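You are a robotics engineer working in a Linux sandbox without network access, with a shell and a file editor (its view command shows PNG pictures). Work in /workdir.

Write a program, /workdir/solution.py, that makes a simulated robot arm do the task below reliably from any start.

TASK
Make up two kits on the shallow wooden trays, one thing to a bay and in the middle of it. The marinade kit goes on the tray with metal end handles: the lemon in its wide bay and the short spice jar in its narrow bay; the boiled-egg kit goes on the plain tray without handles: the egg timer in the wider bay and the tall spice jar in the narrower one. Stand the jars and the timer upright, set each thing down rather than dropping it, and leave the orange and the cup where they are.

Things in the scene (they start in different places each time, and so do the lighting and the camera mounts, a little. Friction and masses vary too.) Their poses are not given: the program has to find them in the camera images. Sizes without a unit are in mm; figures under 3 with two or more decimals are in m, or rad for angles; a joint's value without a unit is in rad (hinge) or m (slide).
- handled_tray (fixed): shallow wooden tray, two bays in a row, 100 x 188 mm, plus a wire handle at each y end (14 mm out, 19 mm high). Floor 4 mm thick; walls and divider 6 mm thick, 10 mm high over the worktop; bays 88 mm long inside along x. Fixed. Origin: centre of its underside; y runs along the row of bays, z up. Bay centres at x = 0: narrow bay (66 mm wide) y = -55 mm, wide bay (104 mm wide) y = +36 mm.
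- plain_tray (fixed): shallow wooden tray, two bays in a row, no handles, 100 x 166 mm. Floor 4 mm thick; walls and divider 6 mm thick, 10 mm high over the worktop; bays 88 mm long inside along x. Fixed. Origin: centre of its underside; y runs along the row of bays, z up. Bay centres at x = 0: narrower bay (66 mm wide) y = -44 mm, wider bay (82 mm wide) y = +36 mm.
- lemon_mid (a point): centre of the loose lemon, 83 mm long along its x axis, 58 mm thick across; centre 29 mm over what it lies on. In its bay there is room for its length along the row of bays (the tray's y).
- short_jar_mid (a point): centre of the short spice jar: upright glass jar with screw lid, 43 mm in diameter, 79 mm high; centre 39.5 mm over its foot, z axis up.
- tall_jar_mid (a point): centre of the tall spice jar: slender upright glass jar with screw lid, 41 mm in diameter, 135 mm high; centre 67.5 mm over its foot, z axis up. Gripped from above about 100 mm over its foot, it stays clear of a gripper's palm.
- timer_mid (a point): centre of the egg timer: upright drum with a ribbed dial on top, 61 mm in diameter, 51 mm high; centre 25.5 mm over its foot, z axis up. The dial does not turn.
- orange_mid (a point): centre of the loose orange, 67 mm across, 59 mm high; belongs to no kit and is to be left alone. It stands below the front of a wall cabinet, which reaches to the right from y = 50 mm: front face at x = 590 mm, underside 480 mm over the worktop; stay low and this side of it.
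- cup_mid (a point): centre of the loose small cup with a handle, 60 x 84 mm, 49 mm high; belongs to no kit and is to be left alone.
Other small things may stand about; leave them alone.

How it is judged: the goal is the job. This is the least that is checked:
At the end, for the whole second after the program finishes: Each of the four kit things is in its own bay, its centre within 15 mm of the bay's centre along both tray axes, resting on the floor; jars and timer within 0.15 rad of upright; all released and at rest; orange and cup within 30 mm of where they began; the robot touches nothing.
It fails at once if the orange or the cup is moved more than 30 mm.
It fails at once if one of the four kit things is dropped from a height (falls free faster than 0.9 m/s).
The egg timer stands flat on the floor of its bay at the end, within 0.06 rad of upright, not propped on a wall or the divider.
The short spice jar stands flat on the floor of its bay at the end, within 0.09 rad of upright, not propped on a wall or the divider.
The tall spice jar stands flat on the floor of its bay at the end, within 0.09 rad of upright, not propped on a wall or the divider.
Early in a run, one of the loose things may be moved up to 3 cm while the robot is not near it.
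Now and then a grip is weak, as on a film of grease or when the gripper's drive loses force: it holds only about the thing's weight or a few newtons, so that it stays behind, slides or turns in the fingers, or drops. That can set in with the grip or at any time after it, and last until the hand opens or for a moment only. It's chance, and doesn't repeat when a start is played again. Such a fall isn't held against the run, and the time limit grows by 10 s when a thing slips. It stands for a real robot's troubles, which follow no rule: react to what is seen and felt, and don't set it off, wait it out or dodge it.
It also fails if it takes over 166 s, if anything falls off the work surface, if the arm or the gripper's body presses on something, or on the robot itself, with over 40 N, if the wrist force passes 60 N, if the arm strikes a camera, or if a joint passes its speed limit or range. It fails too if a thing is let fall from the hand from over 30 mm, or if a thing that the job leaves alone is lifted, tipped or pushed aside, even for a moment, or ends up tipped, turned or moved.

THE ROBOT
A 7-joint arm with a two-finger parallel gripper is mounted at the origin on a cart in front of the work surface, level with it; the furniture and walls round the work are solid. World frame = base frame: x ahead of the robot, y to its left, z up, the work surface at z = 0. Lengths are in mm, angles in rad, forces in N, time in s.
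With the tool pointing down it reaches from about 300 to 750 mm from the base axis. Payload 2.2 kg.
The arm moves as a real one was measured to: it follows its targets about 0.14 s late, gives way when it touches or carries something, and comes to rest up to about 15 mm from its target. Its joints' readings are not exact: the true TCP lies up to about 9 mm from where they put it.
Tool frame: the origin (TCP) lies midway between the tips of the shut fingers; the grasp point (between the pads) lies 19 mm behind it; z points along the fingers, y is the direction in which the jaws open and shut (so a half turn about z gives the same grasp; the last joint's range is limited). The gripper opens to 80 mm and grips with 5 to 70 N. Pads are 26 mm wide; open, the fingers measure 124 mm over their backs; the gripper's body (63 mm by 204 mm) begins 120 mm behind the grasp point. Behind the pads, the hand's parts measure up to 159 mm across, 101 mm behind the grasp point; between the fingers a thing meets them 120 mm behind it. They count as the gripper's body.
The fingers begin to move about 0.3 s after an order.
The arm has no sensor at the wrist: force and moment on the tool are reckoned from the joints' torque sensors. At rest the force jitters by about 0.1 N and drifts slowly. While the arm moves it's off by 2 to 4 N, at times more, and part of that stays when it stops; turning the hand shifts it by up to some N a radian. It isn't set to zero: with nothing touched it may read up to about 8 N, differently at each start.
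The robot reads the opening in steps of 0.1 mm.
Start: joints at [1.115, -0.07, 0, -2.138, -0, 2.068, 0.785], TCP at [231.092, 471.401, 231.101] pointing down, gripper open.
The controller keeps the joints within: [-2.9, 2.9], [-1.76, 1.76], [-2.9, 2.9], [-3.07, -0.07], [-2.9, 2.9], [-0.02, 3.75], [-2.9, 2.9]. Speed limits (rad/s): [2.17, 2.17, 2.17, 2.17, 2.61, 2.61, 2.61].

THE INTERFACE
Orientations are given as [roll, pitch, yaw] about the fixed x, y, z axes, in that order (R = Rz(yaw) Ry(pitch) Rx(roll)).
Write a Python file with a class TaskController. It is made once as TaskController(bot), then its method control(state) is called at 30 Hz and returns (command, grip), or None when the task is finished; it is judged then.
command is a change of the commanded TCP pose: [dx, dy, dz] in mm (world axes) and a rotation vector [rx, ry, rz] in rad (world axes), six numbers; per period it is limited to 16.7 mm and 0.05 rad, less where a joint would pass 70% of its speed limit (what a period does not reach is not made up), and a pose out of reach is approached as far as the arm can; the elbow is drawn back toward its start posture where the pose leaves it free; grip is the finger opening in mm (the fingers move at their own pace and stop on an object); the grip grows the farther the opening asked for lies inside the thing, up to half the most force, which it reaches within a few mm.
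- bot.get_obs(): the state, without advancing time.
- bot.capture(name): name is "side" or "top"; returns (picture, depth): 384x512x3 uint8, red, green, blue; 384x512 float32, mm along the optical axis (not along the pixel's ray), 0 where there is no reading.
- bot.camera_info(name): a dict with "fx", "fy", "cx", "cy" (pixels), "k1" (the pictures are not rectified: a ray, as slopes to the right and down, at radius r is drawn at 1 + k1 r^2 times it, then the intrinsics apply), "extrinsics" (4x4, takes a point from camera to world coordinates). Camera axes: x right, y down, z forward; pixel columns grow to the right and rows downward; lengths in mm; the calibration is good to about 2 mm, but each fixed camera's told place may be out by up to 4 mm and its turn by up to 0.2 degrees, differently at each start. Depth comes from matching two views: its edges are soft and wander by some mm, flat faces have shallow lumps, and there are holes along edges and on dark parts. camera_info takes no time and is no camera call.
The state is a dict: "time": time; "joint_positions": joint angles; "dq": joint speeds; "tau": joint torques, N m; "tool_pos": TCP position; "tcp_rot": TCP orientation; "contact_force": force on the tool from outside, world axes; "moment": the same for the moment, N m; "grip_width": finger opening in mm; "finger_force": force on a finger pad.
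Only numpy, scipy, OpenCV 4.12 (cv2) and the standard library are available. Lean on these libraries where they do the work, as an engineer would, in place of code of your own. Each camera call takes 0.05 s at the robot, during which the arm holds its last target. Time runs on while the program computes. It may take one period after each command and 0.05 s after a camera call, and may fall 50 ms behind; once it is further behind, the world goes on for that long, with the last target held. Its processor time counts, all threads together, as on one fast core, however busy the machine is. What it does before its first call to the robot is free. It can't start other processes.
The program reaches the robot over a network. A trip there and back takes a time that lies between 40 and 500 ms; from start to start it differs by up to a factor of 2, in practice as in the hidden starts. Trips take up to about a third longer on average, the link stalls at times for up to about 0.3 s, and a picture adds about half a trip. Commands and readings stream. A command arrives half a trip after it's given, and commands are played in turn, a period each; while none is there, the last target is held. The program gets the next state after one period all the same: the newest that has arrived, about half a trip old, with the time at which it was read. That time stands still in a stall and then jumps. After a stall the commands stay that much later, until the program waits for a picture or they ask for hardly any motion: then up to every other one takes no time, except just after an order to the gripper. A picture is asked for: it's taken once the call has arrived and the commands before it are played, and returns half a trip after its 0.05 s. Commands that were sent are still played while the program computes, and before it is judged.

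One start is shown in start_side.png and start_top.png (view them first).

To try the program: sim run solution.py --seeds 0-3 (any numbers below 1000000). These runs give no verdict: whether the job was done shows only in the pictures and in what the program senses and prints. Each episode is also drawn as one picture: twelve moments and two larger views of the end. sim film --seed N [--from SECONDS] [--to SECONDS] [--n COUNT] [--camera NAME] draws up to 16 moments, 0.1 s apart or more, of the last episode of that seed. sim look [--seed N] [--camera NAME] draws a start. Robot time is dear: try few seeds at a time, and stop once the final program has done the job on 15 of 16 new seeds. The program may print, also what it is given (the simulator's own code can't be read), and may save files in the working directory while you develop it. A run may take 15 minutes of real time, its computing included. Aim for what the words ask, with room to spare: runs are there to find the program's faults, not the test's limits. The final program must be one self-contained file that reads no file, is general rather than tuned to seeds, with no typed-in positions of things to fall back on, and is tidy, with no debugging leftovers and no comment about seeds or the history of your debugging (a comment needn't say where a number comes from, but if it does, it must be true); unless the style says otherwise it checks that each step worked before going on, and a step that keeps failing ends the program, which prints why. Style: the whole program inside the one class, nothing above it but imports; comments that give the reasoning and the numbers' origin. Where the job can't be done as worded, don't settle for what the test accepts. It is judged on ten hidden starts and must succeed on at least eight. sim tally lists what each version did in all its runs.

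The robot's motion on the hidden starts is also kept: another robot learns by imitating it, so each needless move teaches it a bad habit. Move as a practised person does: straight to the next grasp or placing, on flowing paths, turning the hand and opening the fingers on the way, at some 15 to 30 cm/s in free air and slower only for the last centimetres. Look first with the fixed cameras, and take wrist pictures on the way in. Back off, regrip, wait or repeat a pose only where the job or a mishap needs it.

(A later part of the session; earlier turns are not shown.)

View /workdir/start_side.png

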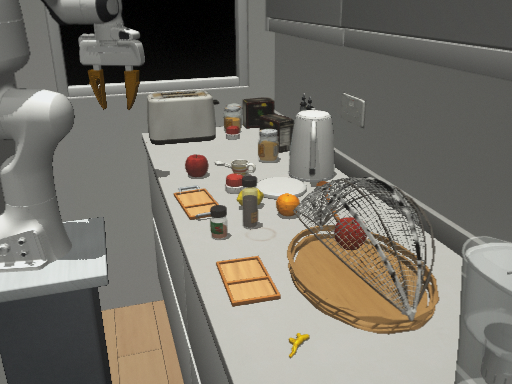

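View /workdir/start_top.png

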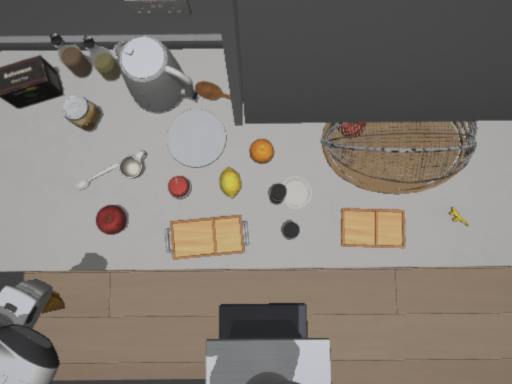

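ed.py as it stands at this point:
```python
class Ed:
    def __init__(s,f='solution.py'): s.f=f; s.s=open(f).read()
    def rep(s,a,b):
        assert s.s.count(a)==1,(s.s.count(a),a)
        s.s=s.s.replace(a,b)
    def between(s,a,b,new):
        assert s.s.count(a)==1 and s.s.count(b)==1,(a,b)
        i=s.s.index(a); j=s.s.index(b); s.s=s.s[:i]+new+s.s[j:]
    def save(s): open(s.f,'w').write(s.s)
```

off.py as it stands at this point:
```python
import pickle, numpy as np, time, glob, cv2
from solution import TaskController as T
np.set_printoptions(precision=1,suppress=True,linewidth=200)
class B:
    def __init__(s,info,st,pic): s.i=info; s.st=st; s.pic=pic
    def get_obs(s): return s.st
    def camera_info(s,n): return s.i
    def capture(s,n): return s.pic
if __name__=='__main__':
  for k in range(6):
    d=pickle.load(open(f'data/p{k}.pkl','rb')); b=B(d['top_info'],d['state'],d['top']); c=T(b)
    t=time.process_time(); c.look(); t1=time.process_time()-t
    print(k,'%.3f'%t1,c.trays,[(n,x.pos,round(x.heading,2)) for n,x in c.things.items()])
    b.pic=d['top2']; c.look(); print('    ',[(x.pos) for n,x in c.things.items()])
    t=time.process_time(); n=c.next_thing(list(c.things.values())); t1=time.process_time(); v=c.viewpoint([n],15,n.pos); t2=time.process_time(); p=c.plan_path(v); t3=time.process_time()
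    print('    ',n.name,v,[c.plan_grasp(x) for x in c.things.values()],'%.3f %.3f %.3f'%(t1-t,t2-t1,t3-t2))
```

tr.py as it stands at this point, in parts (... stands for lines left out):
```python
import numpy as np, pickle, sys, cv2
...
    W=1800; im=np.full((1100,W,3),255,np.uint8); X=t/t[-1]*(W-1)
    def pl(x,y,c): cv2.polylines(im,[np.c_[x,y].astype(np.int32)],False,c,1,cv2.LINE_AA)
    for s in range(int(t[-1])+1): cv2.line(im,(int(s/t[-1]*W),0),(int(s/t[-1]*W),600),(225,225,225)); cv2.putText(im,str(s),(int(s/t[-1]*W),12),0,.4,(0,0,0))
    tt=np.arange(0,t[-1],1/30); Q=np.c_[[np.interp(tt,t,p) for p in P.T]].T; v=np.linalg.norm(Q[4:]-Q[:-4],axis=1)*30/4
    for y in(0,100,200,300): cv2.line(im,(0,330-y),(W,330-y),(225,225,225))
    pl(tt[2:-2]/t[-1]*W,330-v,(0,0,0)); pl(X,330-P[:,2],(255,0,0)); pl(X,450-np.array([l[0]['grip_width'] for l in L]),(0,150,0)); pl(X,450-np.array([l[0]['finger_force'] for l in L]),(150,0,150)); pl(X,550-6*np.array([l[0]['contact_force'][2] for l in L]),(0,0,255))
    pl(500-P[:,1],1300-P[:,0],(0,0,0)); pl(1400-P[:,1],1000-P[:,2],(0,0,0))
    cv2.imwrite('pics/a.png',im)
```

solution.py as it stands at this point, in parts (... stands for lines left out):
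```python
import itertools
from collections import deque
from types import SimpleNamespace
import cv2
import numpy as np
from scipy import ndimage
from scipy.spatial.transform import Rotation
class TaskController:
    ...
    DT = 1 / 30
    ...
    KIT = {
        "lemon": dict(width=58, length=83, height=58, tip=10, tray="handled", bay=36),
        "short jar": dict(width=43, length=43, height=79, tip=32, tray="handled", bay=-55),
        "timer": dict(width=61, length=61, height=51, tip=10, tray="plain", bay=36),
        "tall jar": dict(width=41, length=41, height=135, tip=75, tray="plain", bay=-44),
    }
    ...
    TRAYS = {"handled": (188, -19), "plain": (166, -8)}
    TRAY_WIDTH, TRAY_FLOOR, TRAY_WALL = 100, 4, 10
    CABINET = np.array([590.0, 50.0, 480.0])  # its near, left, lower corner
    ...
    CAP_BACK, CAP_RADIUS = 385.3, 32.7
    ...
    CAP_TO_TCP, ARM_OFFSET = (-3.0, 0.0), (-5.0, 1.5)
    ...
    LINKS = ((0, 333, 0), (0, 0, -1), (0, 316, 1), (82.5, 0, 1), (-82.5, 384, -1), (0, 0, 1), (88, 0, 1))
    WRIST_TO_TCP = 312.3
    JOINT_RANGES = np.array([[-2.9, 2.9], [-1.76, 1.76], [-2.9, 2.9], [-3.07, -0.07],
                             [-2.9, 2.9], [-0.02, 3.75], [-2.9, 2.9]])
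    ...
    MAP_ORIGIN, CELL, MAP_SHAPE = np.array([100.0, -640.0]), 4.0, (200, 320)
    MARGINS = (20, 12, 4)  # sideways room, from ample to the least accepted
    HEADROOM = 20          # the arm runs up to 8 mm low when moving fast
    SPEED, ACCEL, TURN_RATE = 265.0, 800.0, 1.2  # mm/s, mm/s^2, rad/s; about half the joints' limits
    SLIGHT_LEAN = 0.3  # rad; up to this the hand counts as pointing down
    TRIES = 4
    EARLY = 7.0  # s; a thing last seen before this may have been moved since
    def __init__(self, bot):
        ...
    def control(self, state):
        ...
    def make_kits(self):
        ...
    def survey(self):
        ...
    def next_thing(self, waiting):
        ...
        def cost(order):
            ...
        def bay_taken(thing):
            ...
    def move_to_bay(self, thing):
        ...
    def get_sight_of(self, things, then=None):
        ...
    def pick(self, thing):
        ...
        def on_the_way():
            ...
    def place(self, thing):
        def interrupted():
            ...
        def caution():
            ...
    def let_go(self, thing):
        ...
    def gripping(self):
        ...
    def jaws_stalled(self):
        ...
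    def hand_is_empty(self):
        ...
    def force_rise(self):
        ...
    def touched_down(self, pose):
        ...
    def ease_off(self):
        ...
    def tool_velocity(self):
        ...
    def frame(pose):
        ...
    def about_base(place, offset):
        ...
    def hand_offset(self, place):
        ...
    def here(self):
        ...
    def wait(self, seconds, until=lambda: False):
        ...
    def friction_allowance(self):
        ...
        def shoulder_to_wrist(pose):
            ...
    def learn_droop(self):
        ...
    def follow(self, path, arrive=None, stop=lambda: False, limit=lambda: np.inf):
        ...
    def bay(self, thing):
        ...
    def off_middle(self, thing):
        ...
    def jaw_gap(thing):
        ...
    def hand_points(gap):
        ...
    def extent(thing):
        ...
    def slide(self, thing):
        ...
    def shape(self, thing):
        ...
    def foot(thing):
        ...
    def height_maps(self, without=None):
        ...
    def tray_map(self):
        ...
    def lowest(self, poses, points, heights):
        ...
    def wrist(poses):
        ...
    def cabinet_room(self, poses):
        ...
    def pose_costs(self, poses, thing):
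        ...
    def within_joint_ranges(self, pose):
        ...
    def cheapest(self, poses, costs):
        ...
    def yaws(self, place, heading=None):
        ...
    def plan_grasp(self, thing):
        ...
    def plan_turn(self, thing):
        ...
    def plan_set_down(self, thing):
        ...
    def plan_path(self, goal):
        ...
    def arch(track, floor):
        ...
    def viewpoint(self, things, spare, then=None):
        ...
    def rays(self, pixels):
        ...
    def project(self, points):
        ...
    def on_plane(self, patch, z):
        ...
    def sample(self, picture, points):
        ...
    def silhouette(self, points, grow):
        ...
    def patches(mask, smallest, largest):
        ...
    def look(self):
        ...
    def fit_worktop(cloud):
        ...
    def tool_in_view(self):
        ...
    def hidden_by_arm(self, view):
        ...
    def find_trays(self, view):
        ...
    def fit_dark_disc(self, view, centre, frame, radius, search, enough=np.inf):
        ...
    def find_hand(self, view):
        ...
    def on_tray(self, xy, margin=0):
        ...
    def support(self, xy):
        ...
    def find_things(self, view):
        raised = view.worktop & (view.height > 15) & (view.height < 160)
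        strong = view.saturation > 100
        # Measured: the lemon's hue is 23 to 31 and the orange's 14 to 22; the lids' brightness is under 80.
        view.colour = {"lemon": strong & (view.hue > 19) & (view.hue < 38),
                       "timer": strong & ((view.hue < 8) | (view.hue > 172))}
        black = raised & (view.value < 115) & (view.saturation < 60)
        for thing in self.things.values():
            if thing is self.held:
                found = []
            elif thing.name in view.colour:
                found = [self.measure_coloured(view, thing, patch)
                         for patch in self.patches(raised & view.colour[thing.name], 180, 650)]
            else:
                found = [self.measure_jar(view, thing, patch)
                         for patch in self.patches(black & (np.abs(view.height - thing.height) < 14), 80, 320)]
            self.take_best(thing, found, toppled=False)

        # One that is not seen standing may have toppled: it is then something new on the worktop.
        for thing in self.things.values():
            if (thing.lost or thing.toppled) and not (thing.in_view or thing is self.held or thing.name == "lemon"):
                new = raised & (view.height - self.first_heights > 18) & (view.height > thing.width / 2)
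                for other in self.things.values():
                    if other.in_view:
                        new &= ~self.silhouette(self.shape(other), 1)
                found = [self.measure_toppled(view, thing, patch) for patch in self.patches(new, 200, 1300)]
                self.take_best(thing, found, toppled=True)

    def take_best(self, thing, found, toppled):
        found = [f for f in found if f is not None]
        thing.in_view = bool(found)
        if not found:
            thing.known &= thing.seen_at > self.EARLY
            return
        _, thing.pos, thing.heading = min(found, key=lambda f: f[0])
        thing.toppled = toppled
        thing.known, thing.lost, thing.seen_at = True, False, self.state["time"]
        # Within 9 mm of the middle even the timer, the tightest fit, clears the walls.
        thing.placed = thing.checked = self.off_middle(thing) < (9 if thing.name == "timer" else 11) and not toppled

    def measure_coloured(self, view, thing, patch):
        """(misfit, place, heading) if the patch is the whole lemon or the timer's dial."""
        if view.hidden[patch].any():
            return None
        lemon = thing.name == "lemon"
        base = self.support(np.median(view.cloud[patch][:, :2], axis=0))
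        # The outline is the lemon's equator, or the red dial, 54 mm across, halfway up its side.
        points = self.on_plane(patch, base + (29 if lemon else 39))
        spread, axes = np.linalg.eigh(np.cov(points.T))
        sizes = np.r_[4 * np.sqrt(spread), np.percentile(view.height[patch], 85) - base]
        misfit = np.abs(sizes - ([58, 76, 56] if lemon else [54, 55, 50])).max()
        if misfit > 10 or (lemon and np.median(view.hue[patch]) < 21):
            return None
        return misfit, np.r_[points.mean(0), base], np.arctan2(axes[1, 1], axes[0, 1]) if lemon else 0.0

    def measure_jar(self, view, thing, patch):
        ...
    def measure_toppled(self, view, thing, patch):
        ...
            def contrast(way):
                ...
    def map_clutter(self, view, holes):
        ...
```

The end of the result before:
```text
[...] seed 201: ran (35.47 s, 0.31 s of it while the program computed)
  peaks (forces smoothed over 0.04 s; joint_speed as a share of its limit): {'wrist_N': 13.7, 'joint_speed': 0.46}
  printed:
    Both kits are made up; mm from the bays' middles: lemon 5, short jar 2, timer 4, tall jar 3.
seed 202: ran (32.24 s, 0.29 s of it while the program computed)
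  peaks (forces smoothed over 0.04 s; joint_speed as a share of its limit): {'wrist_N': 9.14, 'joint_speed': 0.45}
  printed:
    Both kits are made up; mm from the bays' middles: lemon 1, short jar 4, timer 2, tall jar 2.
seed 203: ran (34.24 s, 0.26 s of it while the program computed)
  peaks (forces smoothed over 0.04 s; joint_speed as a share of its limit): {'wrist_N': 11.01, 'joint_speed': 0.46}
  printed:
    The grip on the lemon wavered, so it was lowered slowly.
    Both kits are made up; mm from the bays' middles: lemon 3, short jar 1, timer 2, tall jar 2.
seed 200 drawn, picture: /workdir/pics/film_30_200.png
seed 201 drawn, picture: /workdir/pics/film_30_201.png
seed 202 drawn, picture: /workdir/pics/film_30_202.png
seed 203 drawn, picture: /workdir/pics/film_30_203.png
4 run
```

```bash
cd /workdir; sim run solution.py --seeds 204-207; cat > ends.py <<'E'
import cv2, glob, sys, numpy as np
T=[]
for s in sys.argv[1:]:
    f=sorted(glob.glob(f'pics/film_*_{s}.png'))[-1]; im=cv2.imread(f); t=np.hstack([im[800:1010,90:520],im[800:1070,790:1030][::1][:210]]); t=np.hstack([im[810:1030,90:520],im[820:1040,790:1030]])
    t=cv2.resize(t,None,fx=1.4,fy=1.4,interpolation=cv2.INTER_CUBIC); cv2.putText(t,s,(5,25),0,.8,(0,0,255),2); T.append(t)
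cv2.imwrite('pics/a.png',np.vstack([np.hstack(T[i:i+2]) for i in range(0,len(T),2)]))
E
python3 ends.py 200 201 202 203 204 205 206 207
```

View /workdir/pics/a.png

```text
seed 204: ran (39.38 s, 0.88 s of it while the program computed)
  peaks (forces smoothed over 0.04 s; joint_speed as a share of its limit): {'wrist_N': 11.12, 'joint_speed': 0.48}
  printed:
    The timer slipped out of the fingers.
    Both kits are made up; mm from the bays' middles: lemon 1, short jar 2, timer 2, tall jar 5.
seed 205: ran (35.59 s, 1.3 s of it while the program computed)
  peaks (forces smoothed over 0.04 s; joint_speed as a share of its limit): {'wrist_N': 13.08, 'joint_speed': 0.47}
  printed:
    Both kits are made up; mm from the bays' middles: lemon 3, short jar 2, timer 3, tall jar 4.
seed 206: ran (33.24 s, 0.81 s of it while the program computed)
  peaks (forces smoothed over 0.04 s; joint_speed as a share of its limit): {'wrist_N': 13.48, 'joint_speed': 0.47}
  printed:
    Both kits are made up; mm from the bays' middles: lemon 1, short jar 3, timer 2, tall jar 3.
seed 207: ran (34.86 s, 0.82 s of it while the program computed)
  peaks (forces smoothed over 0.04 s; joint_speed as a share of its limit): {'wrist_N': 11.37, 'joint_speed': 0.45}
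  printed:
    Both kits are made up; mm from the bays' middles: lemon 1, short jar 3, timer 0, tall jar 2.
seed 204 drawn, picture: /workdir/pics/film_34_204.png
seed 205 drawn, picture: /workdir/pics/film_34_205.png
seed 206 drawn, picture: /workdir/pics/film_34_206.png
seed 207 drawn, picture: /workdir/pics/film_34_207.png
4 run
```

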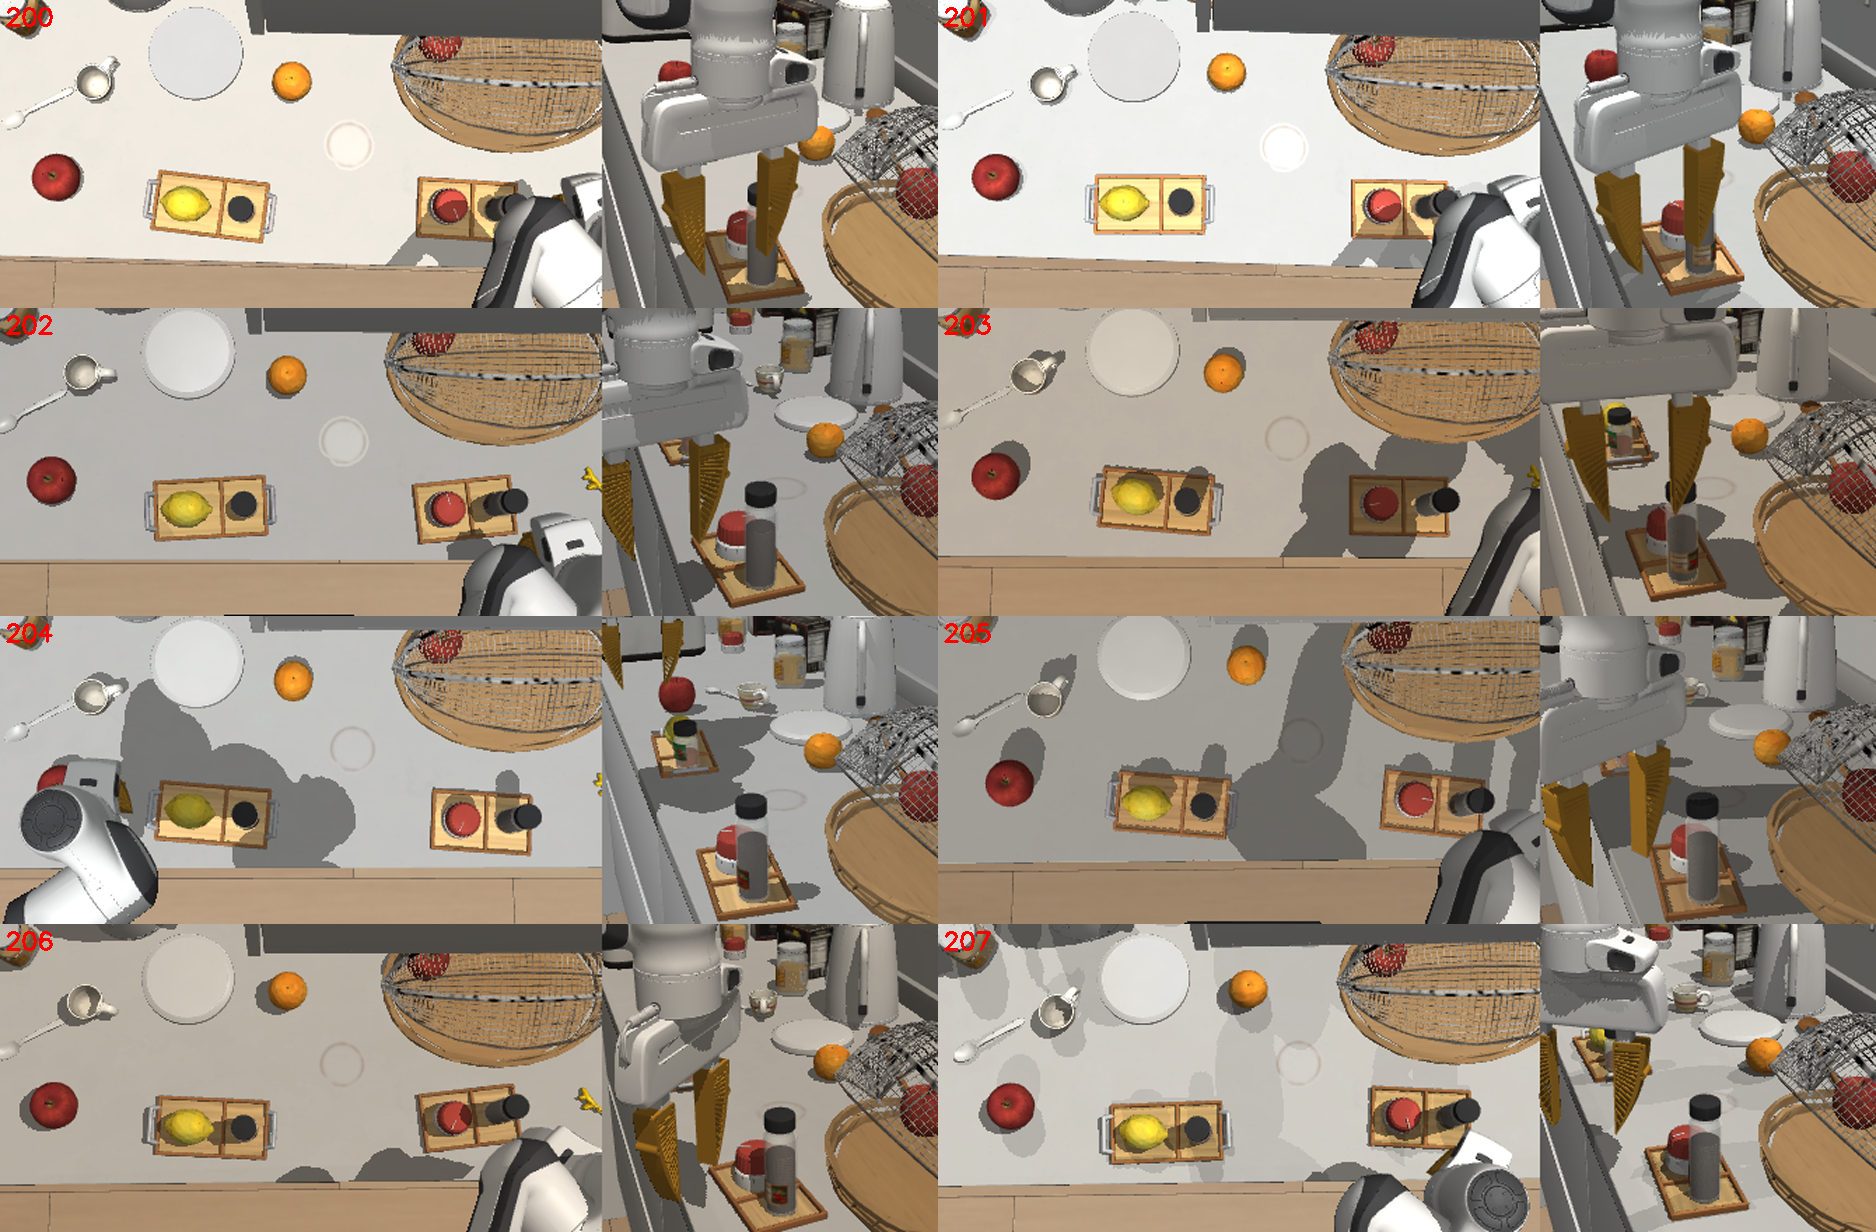

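```bash
cd /workdir; sim film --seed 204 --from 0 --to 24 --n 16; for s in 200 201 $(seq 300 329); do sim look --seed $s --camera top >/dev/null; done; ls pics | grep look | head -5; cat > col.py <<'E'
import cv2, glob, numpy as np
for f in sorted(glob.glob('pics/look_[23]??*.png')):
    im=cv2.imread(f); hsv=cv2.cvtColor(im,cv2.COLOR_BGR2HSV); H,S,V=cv2.split(hsv)
    m=((S>125)&(H>9)&(H<38)&(V>90)).astype(np.uint8); m[:125]=0; m[265:]=0; m[:,:130]=0; m[:,320:]=0; m=cv2.morphologyEx(m,cv2.MORPH_OPEN,np.ones((7,7)))
    n,lab,st,c=cv2.connectedComponentsWithStats(m); o=f[-11:]+' tableV %d S %d'%(np.median(V[245:255,60:140]),np.median(S[245:255,60:140]))
    for k in range(1,n):
        if 250<st[k,4]<700: o+=' | y%d H%s S%d'%(c[k,1],np.percentile(H[lab==k],[10,50,90]).astype(int),np.percentile(S[lab==k],10))
    w=((H>5)&(H<36)&(S>60)).astype(np.uint8); w[:195]=0; w[268:]=0
    from scipy import ndimage as ni
    w=cv2.morphologyEx(ni.binary_fill_holes(ni.binary_closing(w,np.ones((3,3)))).astype(np.uint8),cv2.MORPH_OPEN,np.ones((5,5))); n,lab,st,c=cv2.connectedComponentsWithStats(w)
    o+=' trays '+str([(int(st[k,4]),int(np.percentile(S[lab==k],10))) for k in range(1,n) if st[k,4]>1200])
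    print(o)
E
python3 col.py
```

```text
picture: /workdir/pics/part_5_204.png
look_1.png
look_10.png
look_11.png
look_12.png
look_13.png
```

```bash
cd /workdir; ls -tr pics | grep look | tr '\n' ' '; sed -i "s#sorted(glob.glob('pics/look_\[23\]??\*.png'))#sorted(glob.glob('pics/look_*.png'),key=lambda f:int(f[10:-4]))[3:]#" col.py; python3 col.py
```

View /workdir/pics/part_5_204.png

```text
look_1.png look_2.png look_3.png look_4.png look_5.png look_6.png look_7.png look_8.png look_9.png look_10.png look_11.png look_12.png look_13.png look_14.png look_15.png look_16.png look_17.png look_18.png look_19.png look_20.png look_21.png look_22.png look_23.png look_24.png look_25.png look_26.png look_27.png look_28.png look_29.png look_30.png look_31.png look_32.png look_33.png look_34.png look_35.png /look_4.png tableV 168 S 9 | y157 H[14 16 20] S164 | y192 H[24 26 30] S142 trays [(2683, 90), (2402, 90)]
/look_5.png tableV 162 S 0 | y152 H[15 16 21] S165 | y231 H[24 27 30] S137 trays [(2595, 75), (2270, 76)]
/look_6.png tableV 174 S 15 | y151 H[13 14 15] S142 | y182 H[23 24 25] S132 trays [(2649, 101), (2327, 98)]
/look_7.png tableV 169 S 12 | y146 H[14 15 15] S168 | y219 H[24 24 26] S140 trays [(2648, 106), (2342, 105), (3609, 69)]
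/look_8.png tableV 192 S 19 | y144 H[14 17 23] S162 | y174 H[23 27 31] S142 trays [(2300, 82), (2612, 84)]
/look_9.png tableV 189 S 1 | y151 H[15 16 19] S164 | y231 H[25 26 30] S137 trays [(2719, 80), (2417, 79)]
look_10.png tableV 151 S 7 | y152 H[13 14 15] S138 | y185 H[23 24 25] S130 trays [(2683, 100), (2360, 100)]
look_11.png tableV 178 S 3 | y154 H[15 16 20] S163 | y187 H[25 26 30] S141 trays [(2342, 75), (2678, 74)]
look_12.png tableV 163 S 16 | y150 H[13 14 16] S143 | y189 H[23 24 26] S134 trays [(2666, 98), (2359, 97)]
look_13.png tableV 171 S 12 | y139 H[13 14 16] S146 | y189 H[23 24 26] S134 trays [(2595, 98), (2326, 101), (2387, 61)]
look_14.png tableV 175 S 16 | y145 H[14 15 19] S166 | y178 H[24 25 30] S143 trays [(2363, 100), (2688, 101)]
look_15.png tableV 182 S 15 | y140 H[14 15 17] S169 | y182 H[24 25 27] S145 trays [(2609, 108), (2346, 108)]
look_16.png tableV 145 S 7 | y156 H[14 15 16] S167 | y189 H[24 25 26] S145 trays [(2438, 106), (2788, 106)]
look_17.png tableV 153 S 5 | y154 H[13 14 15] S142 | y196 H[24 25 26] S133 trays [(2563, 94), (2317, 94)]
look_18.png tableV 179 S 0 | y152 H[14 15 17] S169 | y194 H[25 26 27] S141 trays [(2653, 96), (2343, 96)]
look_19.png tableV 173 S 7 | y151 H[14 15 17] S166 | y187 H[24 25 27] S141 trays [(2577, 95), (2310, 97)]
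look_20.png tableV 166 S 12 | y147 H[13 14 15] S145 | y180 H[23 24 25] S134 trays [(2320, 99), (2614, 101)]
look_21.png tableV 168 S 24 | y144 H[13 14 19] S151 | y192 H[22 24 29] S135 trays [(2433, 103), (2747, 103)]
look_22.png tableV 174 S 9 | y138 H[14 15 15] S168 | y219 H[24 25 26] S140 trays [(2681, 100), (2375, 100), (2524, 66)]
look_23.png tableV 196 S 27 | y154 H[13 14 19] S143 | y187 H[22 24 30] S132 trays [(2393, 100), (2668, 102)]
look_24.png tableV 187 S 8 | y146 H[14 16 23] S133 trays [(2552, 68), (2230, 71)]
look_25.png tableV 172 S 5 | y150 H[14 15 18] S169 | y189 H[24 25 28] S143 trays [(2719, 101), (2387, 101)]
look_26.png tableV 190 S 23 | y145 H[14 16 21] S165 | y183 H[23 25 31] S144 trays [(2415, 93), (2767, 93)]
look_27.png tableV 160 S 8 | y154 H[14 15 19] S166 | y185 H[24 25 29] S142 trays [(2603, 100), (2308, 100)]
look_28.png tableV 168 S 27 | y142 H[13 15 20] S140 | y176 H[23 26 31] S128 trays [(2449, 76), (2812, 80)]
look_29.png tableV 172 S 9 | y145 H[14 15 16] S166 | y176 H[24 25 26] S147 trays [(2313, 105), (2594, 105)]
look_30.png tableV 203 S 4 | y147 H[15 17 23] S162 | y177 H[24 27 31] S137 trays [(2632, 80), (2299, 79), (1541, 59)]
look_31.png tableV 160 S 6 | y139 H[13 14 15] S145 | y176 H[24 24 25] S135 trays [(2702, 101), (2443, 102), (1899, 65)]
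look_32.png tableV 179 S 7 | y147 H[14 15 17] S167 | y179 H[24 25 27] S147 trays [(2390, 91), (2688, 90)]
look_33.png tableV 158 S 2 | y153 H[14 15 16] S169 | y224 H[24 25 27] S138 trays [(2253, 101), (2586, 101)]
look_34.png tableV 170 S 12 | y140 H[14 15 17] S165 | y222 H[24 25 28] S142 trays [(2463, 90), (2743, 91), (1687, 60)]
look_35.png tableV 157 S 13 | y155 H[13 14 15] S141 | y193 H[23 24 25] S132 trays [(2796, 101), (2430, 89)]
```

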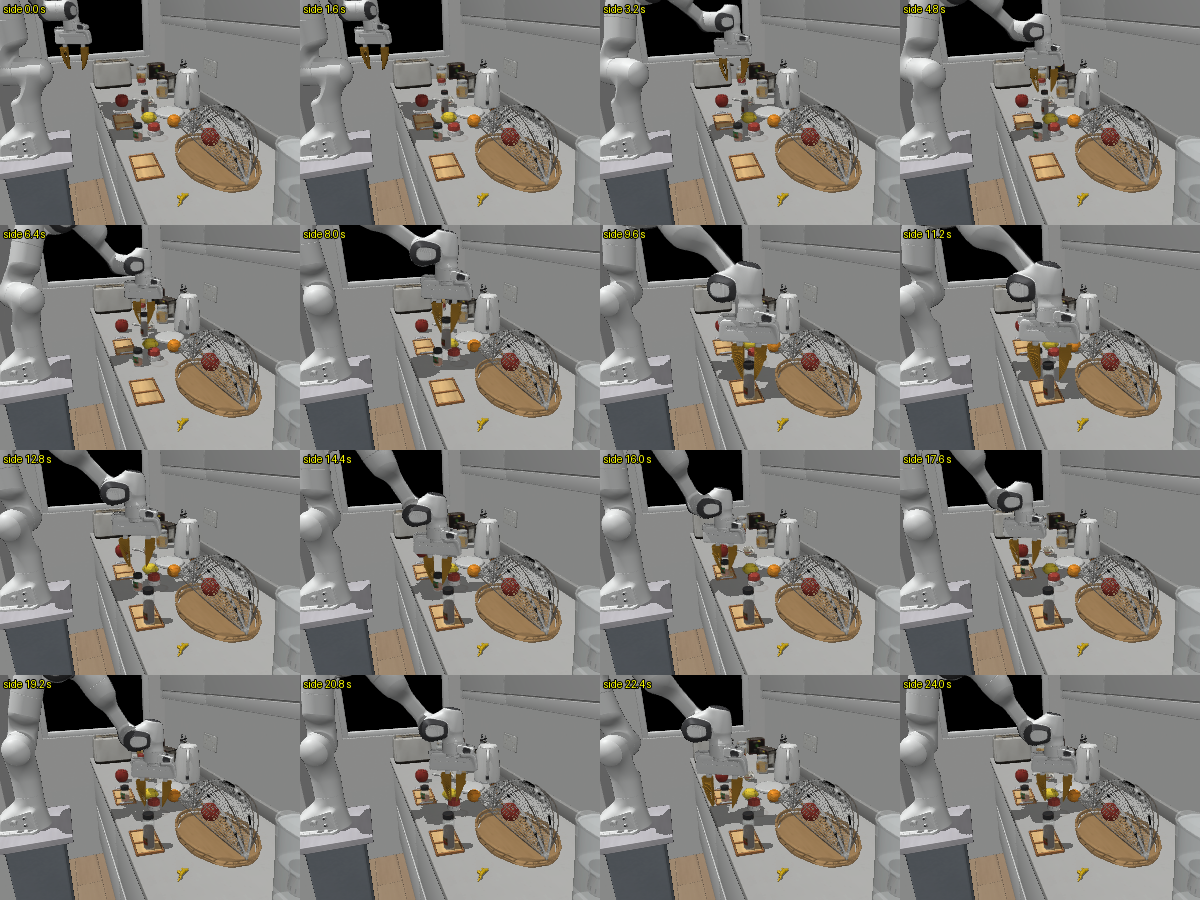

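```bash
cd /workdir; python3 -c "
import cv2,numpy as np
im=cv2.imread('pics/look_24.png'); H,S,V=cv2.split(cv2.cvtColor(im,cv2.COLOR_BGR2HSV))
m=((S>100)&(H>19)&(H<38)).astype(np.uint8); n,lab,st,c=cv2.connectedComponentsWithStats(m,connectivity=4)
for k in range(1,n):
    if st[k,4]>100: print(c[k],st[k],np.percentile(S[lab==k],[5,50]),np.percentile(H[lab==k],[5,50]))
o=im.copy(); o[m>0]=(255,0,0); cv2.imwrite('pics/b.png',cv2.resize(np.hstack([im[110:285,70:440],o[110:285,70:440]]),None,fx=2.5,fy=2.5,interpolation=0))"
```

View /workdir/pics/b.png

```text
[262.1640625  185.63802083] [253 172  19  29 384] [107.15 123.  ] [25. 27.]
```

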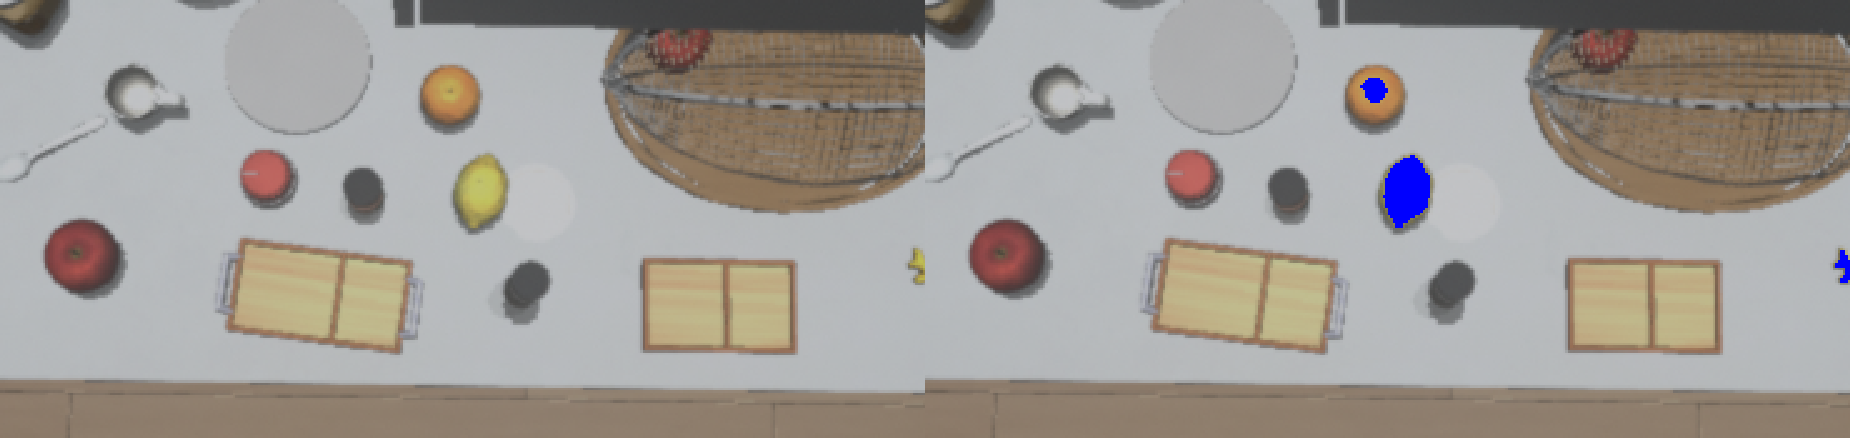

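```bash
cd /workdir; cp solution.py v4.py; python3 - <<'E'
from ed import Ed
e=Ed()
e.rep("strong = view.saturation > 100","strong = view.saturation > 88  # the palest lemon or dial seen had 105 and more")
e.rep('''        found = [f for f in found if f is not None]
''','''        found = [f for f in found if f is not None]
        if thing.pos is not None and not thing.lost:
            # Nothing moves over 30 mm unnoticed, so a likeness far off is something else.
            found = [f for f in found if np.linalg.norm(f[1] - thing.pos) < 70]
''')
e.save()
E
cat > dbg4.py <<'E'
from off import *
S={'lemon':[],'timer':[]}
class C(T):
    def measure_coloured(s,v,t,p):
        r=super().measure_coloured(v,t,p)
        if r:
            pts=s.on_plane(p,r[1][2]+(29 if t.name=='lemon' else 39)); S[t.name].append(np.r_[4*np.sqrt(np.linalg.eigvalsh(np.cov(pts.T))),np.percentile(v.height[p],85)-r[1][2],len(p[0])])
        return r
for f in sorted(glob.glob('data/r*')+glob.glob('old/r*')):
    d=pickle.load(open(f,'rb')); p=d['pics'][0]; b=B(d['info'],p[3],p[2]); c=C(b)
    for p in d['pics']: b.st=p[3]; b.pic=p[2]; c.held=c.things.get(p[4]); c.look()
for k,v in S.items(): print(k,len(v),np.percentile(v,[0,5,50,95,100],axis=0).T)
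im=cv2.imread('pics/look_24.png'); H,Sa,V=cv2.split(cv2.cvtColor(im,cv2.COLOR_BGR2HSV))
for m,(u,v) in ((((Sa>88)&(H>19)&(H<38)),(262,186)),((Sa>88)&((H<8)|(H>172)),(176,179))):
    n,lab=cv2.connectedComponents(m.astype(np.uint8),connectivity=4); q=lab==lab[v,u]; print(4*np.sqrt(np.linalg.eigvalsh(np.cov(np.array(np.nonzero(q)))))*2.62,np.percentile(Sa[q],[5,50]))
E
python3 dbg4.py
```

```text
lemon 102 [[ 52.7  53.2  54.7  58.   58.9]
 [ 71.4  75.   76.6  79.7  81.5]
 [ 51.3  52.7  55.1  56.7  58.2]
 [431.  452.1 473.  538.  552. ]]
timer 104 [[ 50.2  50.8  52.5  53.5  53.6]
 [ 52.1  52.4  53.9  55.6  56. ]
 [ 46.9  47.8  49.6  51.2  52.2]
 [286.  291.  327.  344.  348. ]]
[49.6 73. ] [ 98. 122.]
[49.1 49.6] [ 94. 124.]
```

```bash
cd /workdir; python3 - <<'E'
from ed import Ed
e=Ed()
e.rep("# the palest lemon or dial seen had 105 and more","# the palest lemon and dial seen had about 120")
e.rep("        misfit = np.abs(sizes - ([58, 76, 56] if lemon else [54, 55, 50])).max()\n","        # Width, length and height as they measure in top pictures, give or take 5 mm.\n        misfit = np.abs(sizes - ([54, 76, 55] if lemon else [52, 53, 50])).max()\n")
e.rep("or the red dial, 54 mm across, halfway up its side.","or the red dial's halfway up its side.")
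e.rep("hue is 23 to 31 and the orange's 14 to 22;","hue is 22 to 31 and the orange's mostly 13 to 19;")
e.save()
E
python3 dbg4.py | grep -E '^(lemon|timer)' | cut -c1-12; awk 'length>120' solution.py; md5sum solution.py; sim run solution.py --seeds 318-321; sim run solution.py --seeds 400-403
```

```text
lemon 102 [[
timer 104 [[
40240af68f712bfa0450252d38c72c1a  solution.py
seed 318: ran (35.34 s, 0.1 s of it while the program computed)
  peaks (forces smoothed over 0.04 s; joint_speed as a share of its limit): {'wrist_N': 13.09, 'joint_speed': 0.45}
  printed:
    Both kits are made up; mm from the bays' middles: lemon 5, short jar 2, timer 1, tall jar 2.
seed 319: ran (33.61 s, 0.11 s of it while the program computed)
  peaks (forces smoothed over 0.04 s; joint_speed as a share of its limit): {'wrist_N': 14.93, 'joint_speed': 0.47}
  printed:
    Both kits are made up; mm from the bays' middles: lemon 2, short jar 3, timer 1, tall jar 2.
seed 320: ran (41.43 s, 0.12 s of it while the program computed)
  peaks (forces smoothed over 0.04 s; joint_speed as a share of its limit): {'wrist_N': 14.09, 'joint_speed': 0.47}
  printed:
    The timer slipped out of the fingers.
    The grip on the tall jar wavered, so it was lowered slowly.
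    Both kits are made up; mm from the bays' middles: lemon 3, short jar 4, timer 2, tall jar 2.
seed 321: ran (33.82 s, 0.06 s of it while the program computed)
  peaks (forces smoothed over 0.04 s; joint_speed as a share of its limit): {'wrist_N': 12.98, 'joint_speed': 0.47}
  printed:
    The grip on the tall jar wavered, so it was lowered slowly.
    Both kits are made up; mm from the bays' middles: lemon 1, short jar 3, timer 2, tall jar 2.
seed 318 drawn, picture: /workdir/pics/film_38_318.png
seed 319 drawn, picture: /workdir/pics/film_38_319.png
seed 320 drawn, picture: /workdir/pics/film_38_320.png
seed 321 drawn, picture: /workdir/pics/film_38_321.png
4 run
seed 400: ran (32.97 s, 0.52 s of it while the program computed)
  peaks (forces smoothed over 0.04 s; joint_speed as a share of its limit): {'wrist_N': 13.43, 'joint_speed': 0.46}
  printed:
    Both kits are made up; mm from the bays' middles: lemon 2, short jar 2, timer 1, tall jar 1.
seed 401: ran (35.82 s, 0.61 s of it while the program computed)
  peaks (forces smoothed over 0.04 s; joint_speed as a share of its limit): {'wrist_N': 11.1, 'joint_speed': 0.46}
  printed:
    Both kits are made up; mm from the bays' middles: lemon 3, short jar 0, timer 2, tall jar 4.
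seed 402: ran (35.48 s, 0.46 s of it while the program computed)
  peaks (forces smoothed over 0.04 s; joint_speed as a share of its limit): {'wrist_N': 12.37, 'joint_speed': 0.47}
  printed:
    Both kits are made up; mm from the bays' middles: lemon 1, short jar 4, timer 2, tall jar 4.
seed 403: ran (35.53 s, 0.62 s of it while the program computed)
  peaks (forces smoothed over 0.04 s; joint_speed as a share of its limit): {'wrist_N': 19.04, 'joint_speed': 0.44}
  printed:
    The grip on the short jar wavered, so it was lowered slowly.
    Both kits are made up; mm from the bays' middles: lemon 2, short jar 2, timer 1, tall jar 3.
seed 400 drawn, picture: /workdir/pics/film_42_400.png
seed 401 drawn, picture: /workdir/pics/film_42_401.png
seed 402 drawn, picture: /workdir/pics/film_42_402.png
seed 403 drawn, picture: /workdir/pics/film_42_403.png
4 run
```

```bash
cd /workdir; sim run solution.py --seeds 404-407; sim run solution.py --seeds 408-411; python3 ends.py 318 319 320 321 400 401 402 403; cp pics/a.png pics/b.png; python3 ends.py 404 405 406 407 408 409 410 411
```

View /workdir/pics/b.png

View /workdir/pics/a.png

```text
seed 404: ran (33.82 s, 0.33 s of it while the program computed)
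  peaks (forces smoothed over 0.04 s; joint_speed as a share of its limit): {'wrist_N': 11.2, 'joint_speed': 0.47}
  printed:
    Both kits are made up; mm from the bays' middles: lemon 4, short jar 6, timer 2, tall jar 3.
seed 405: ran (31.27 s, 0.24 s of it while the program computed)
  peaks (forces smoothed over 0.04 s; joint_speed as a share of its limit): {'wrist_N': 11.68, 'joint_speed': 0.47}
  printed:
    Both kits are made up; mm from the bays' middles: lemon 2, short jar 3, timer 0, tall jar 1.
seed 406: ran (33.42 s, 0.22 s of it while the program computed)
  peaks (forces smoothed over 0.04 s; joint_speed as a share of its limit): {'wrist_N': 9.75, 'joint_speed': 0.45}
  printed:
    Both kits are made up; mm from the bays' middles: lemon 1, short jar 2, timer 1, tall jar 2.
seed 407: ran (33.6 s, 0.14 s of it while the program computed)
  peaks (forces smoothed over 0.04 s; joint_speed as a share of its limit): {'wrist_N': 11.47, 'joint_speed': 0.49}
  printed:
    The grip on the tall jar wavered, so it was lowered slowly.
    Both kits are made up; mm from the bays' middles: lemon 1, short jar 3, timer 2, tall jar 2.
seed 404 drawn, picture: /workdir/pics/film_46_404.png
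seed 405 drawn, picture: /workdir/pics/film_46_405.png
seed 406 drawn, picture: /workdir/pics/film_46_406.png
seed 407 drawn, picture: /workdir/pics/film_46_407.png
4 run
seed 408: ran (34.55 s, 0.07 s of it while the program computed)
  peaks (forces smoothed over 0.04 s; joint_speed as a share of its limit): {'wrist_N': 12.09, 'joint_speed': 0.47}
  printed:
    The grip on the lemon wavered, so it was lowered slowly.
    Both kits are made up; mm from the bays' middles: lemon 2, short jar 1, timer 2, tall jar 1.
seed 409: ran (34.53 s, 0.07 s of it while the program computed)
  peaks (forces smoothed over 0.04 s; joint_speed as a share of its limit): {'wrist_N': 12.62, 'joint_speed': 0.46}
  printed:
    The grip on the timer wavered, so it was lowered slowly.
    Both kits are made up; mm from the bays' middles: lemon 2, short jar 3, timer 4, tall jar 3.
seed 410: ran (33.17 s, 0.07 s of it while the program computed)
  peaks (forces smoothed over 0.04 s; joint_speed as a share of its limit): {'wrist_N': 14.95, 'joint_speed': 0.47}
  printed:
    Both kits are made up; mm from the bays' middles: lemon 3, short jar 3, timer 3, tall jar 4.
seed 411: ran (33.16 s, 0.07 s of it while the program computed)
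  peaks (forces smoothed over 0.04 s; joint_speed as a share of its limit): {'wrist_N': 13.75, 'joint_speed': 0.39}
  printed:
    Both kits are made up; mm from the bays' middles: lemon 1, short jar 4, timer 4, tall jar 2.
seed 408 drawn, picture: /workdir/pics/film_50_408.png
seed 409 drawn, picture: /workdir/pics/film_50_409.png
seed 410 drawn, picture: /workdir/pics/film_50_410.png
seed 411 drawn, picture: /workdir/pics/film_50_411.png
4 run
```

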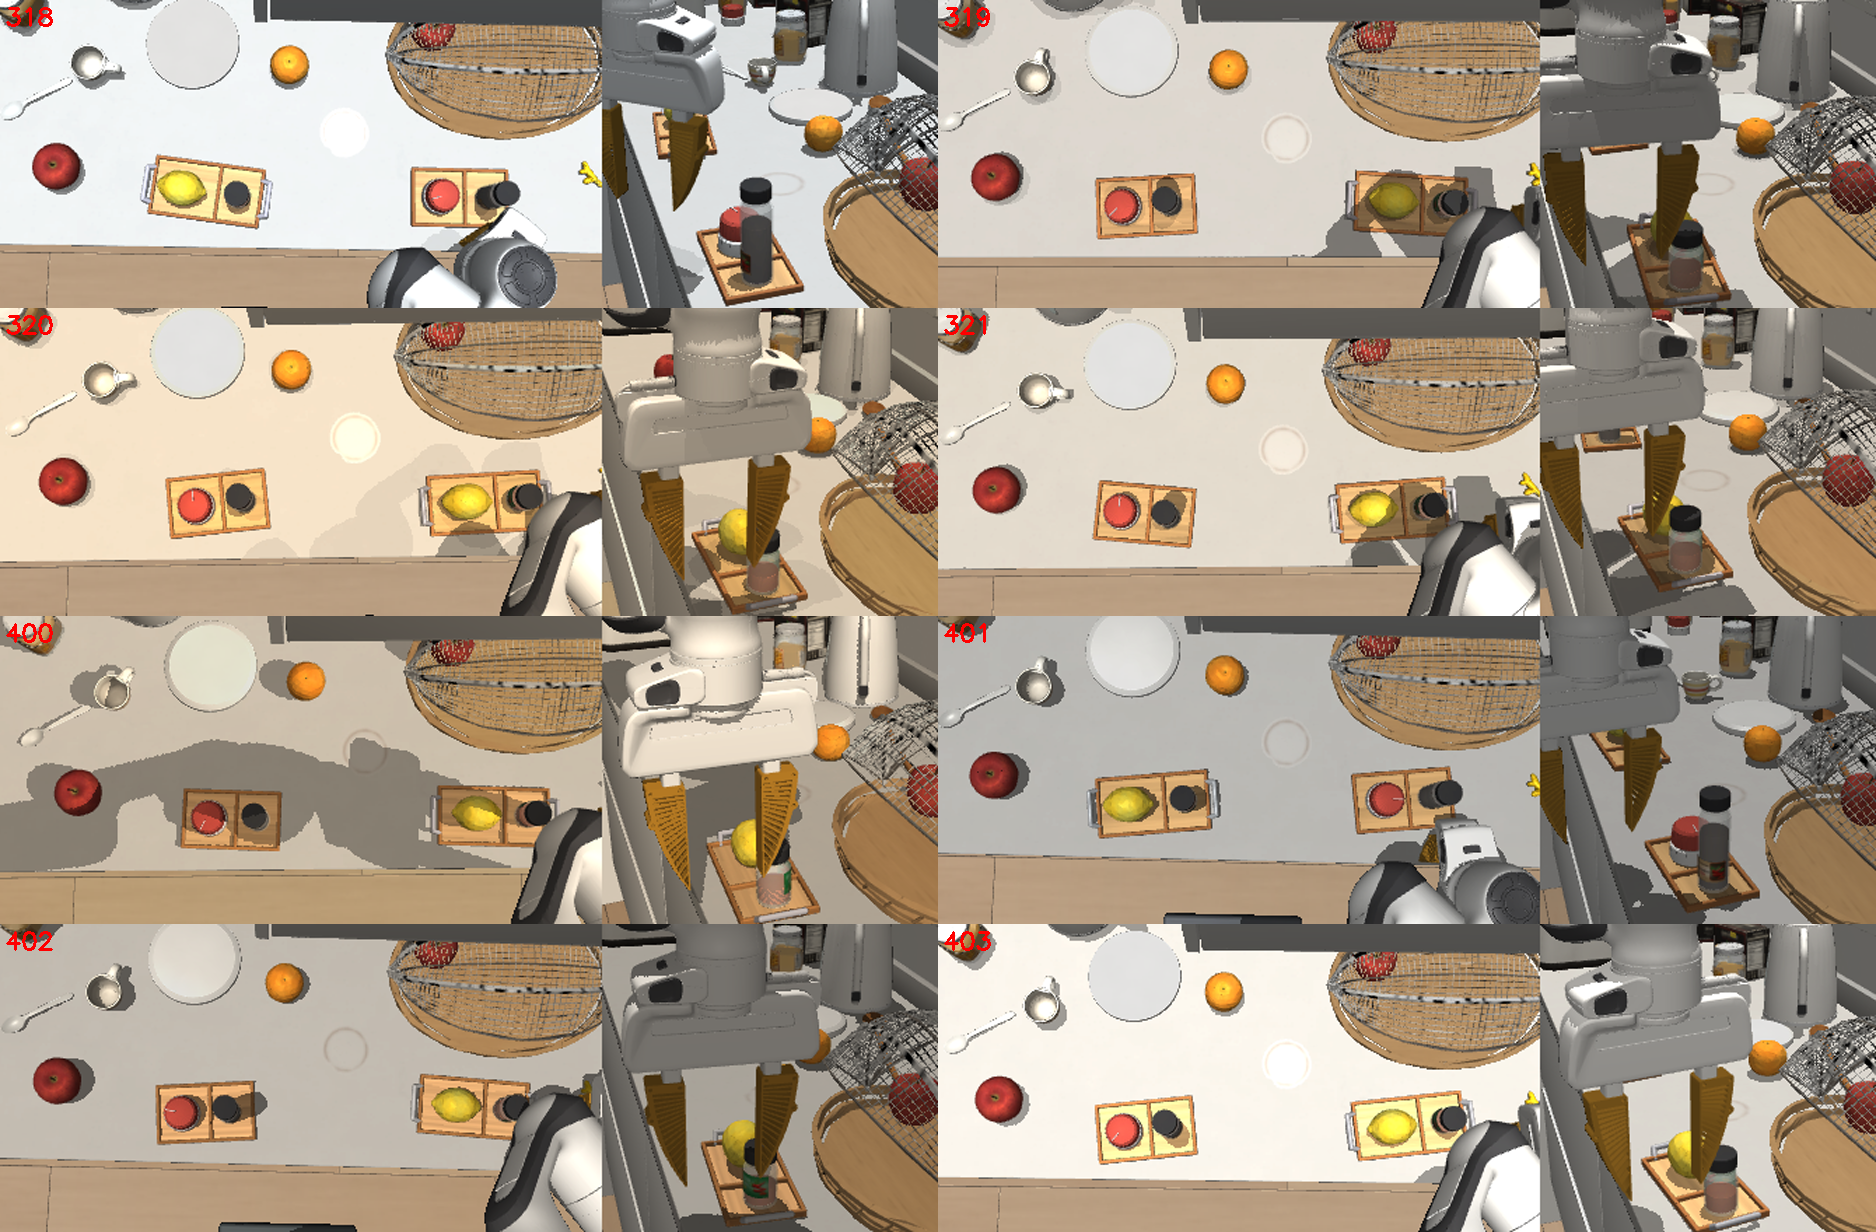

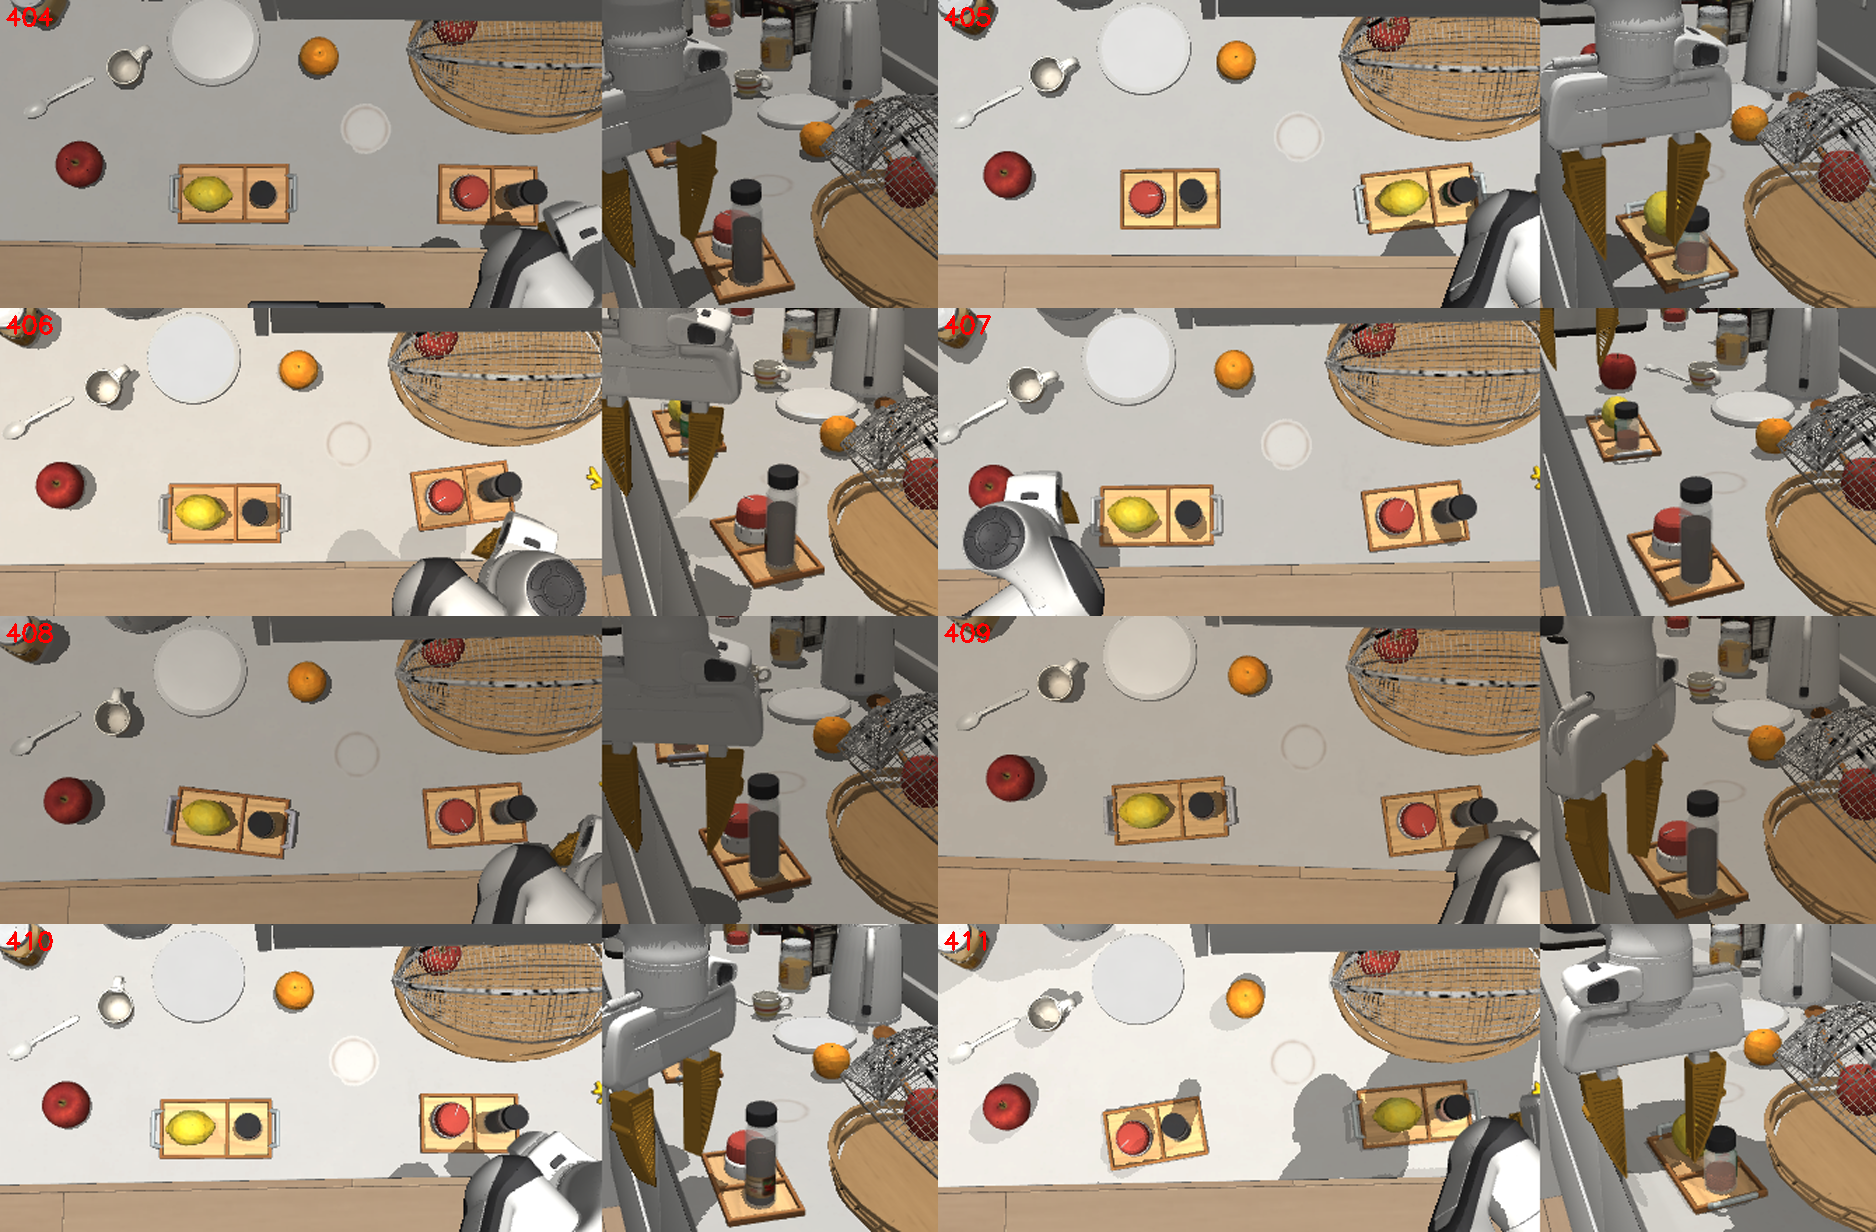

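```bash
cd /workdir && md5sum solution.py && sim tally
```

```text
40240af68f712bfa0450252d38c72c1a  solution.py
version 1, probe.py: 6 runs, on seeds 0-5; peak wrist force 0 N, highest fall 0 mm, largest shift of a thing to be left alone 0 mm
version 2, probe2.py: 2 runs, on seeds 0-1; peak wrist force 23 N, highest fall 0 mm, largest shift of a thing to be left alone 0 mm
version 3, dev.py: 3 runs, on seeds 0-2; peak wrist force 15 N, highest fall 0 mm, largest shift of a thing to be left alone 0 mm
version 4, dev.py: 4 runs, on seeds 3-6; peak wrist force 13 N, highest fall 0 mm, largest shift of a thing to be left alone 0 mm
version 5, drop.py: 2 runs, on seeds 7-8; peak wrist force 15 N, highest fall 8 mm, largest shift of a thing to be left alone 0 mm
version 6, drop.py: 2 runs, on seeds 8-9; peak wrist force 13 N, highest fall 33 mm, largest shift of a thing to be left alone 3 mm
version 7, drop.py: 1 runs, on seeds 8; peak wrist force 15 N, highest fall 29 mm, largest shift of a thing to be left alone 4 mm
version 8, drop2.py: 2 runs, on seeds 10-11; peak wrist force 11 N, highest fall 667 mm, largest shift of a thing to be left alone 0 mm
version 9, solution.py: 4 runs, on seeds 100-103; peak wrist force 16 N, highest fall 0 mm, largest shift of a thing to be left alone 0 mm
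version 10, solution.py: 8 runs, on seeds 200-207; peak wrist force 14 N, highest fall 1 mm, largest shift of a thing to be left alone 0 mm
version 11, solution.py as it stands: 16 runs, on seeds 318-321,400-411; peak wrist force 19 N, highest fall 0 mm, largest shift of a thing to be left alone 0 mm
```

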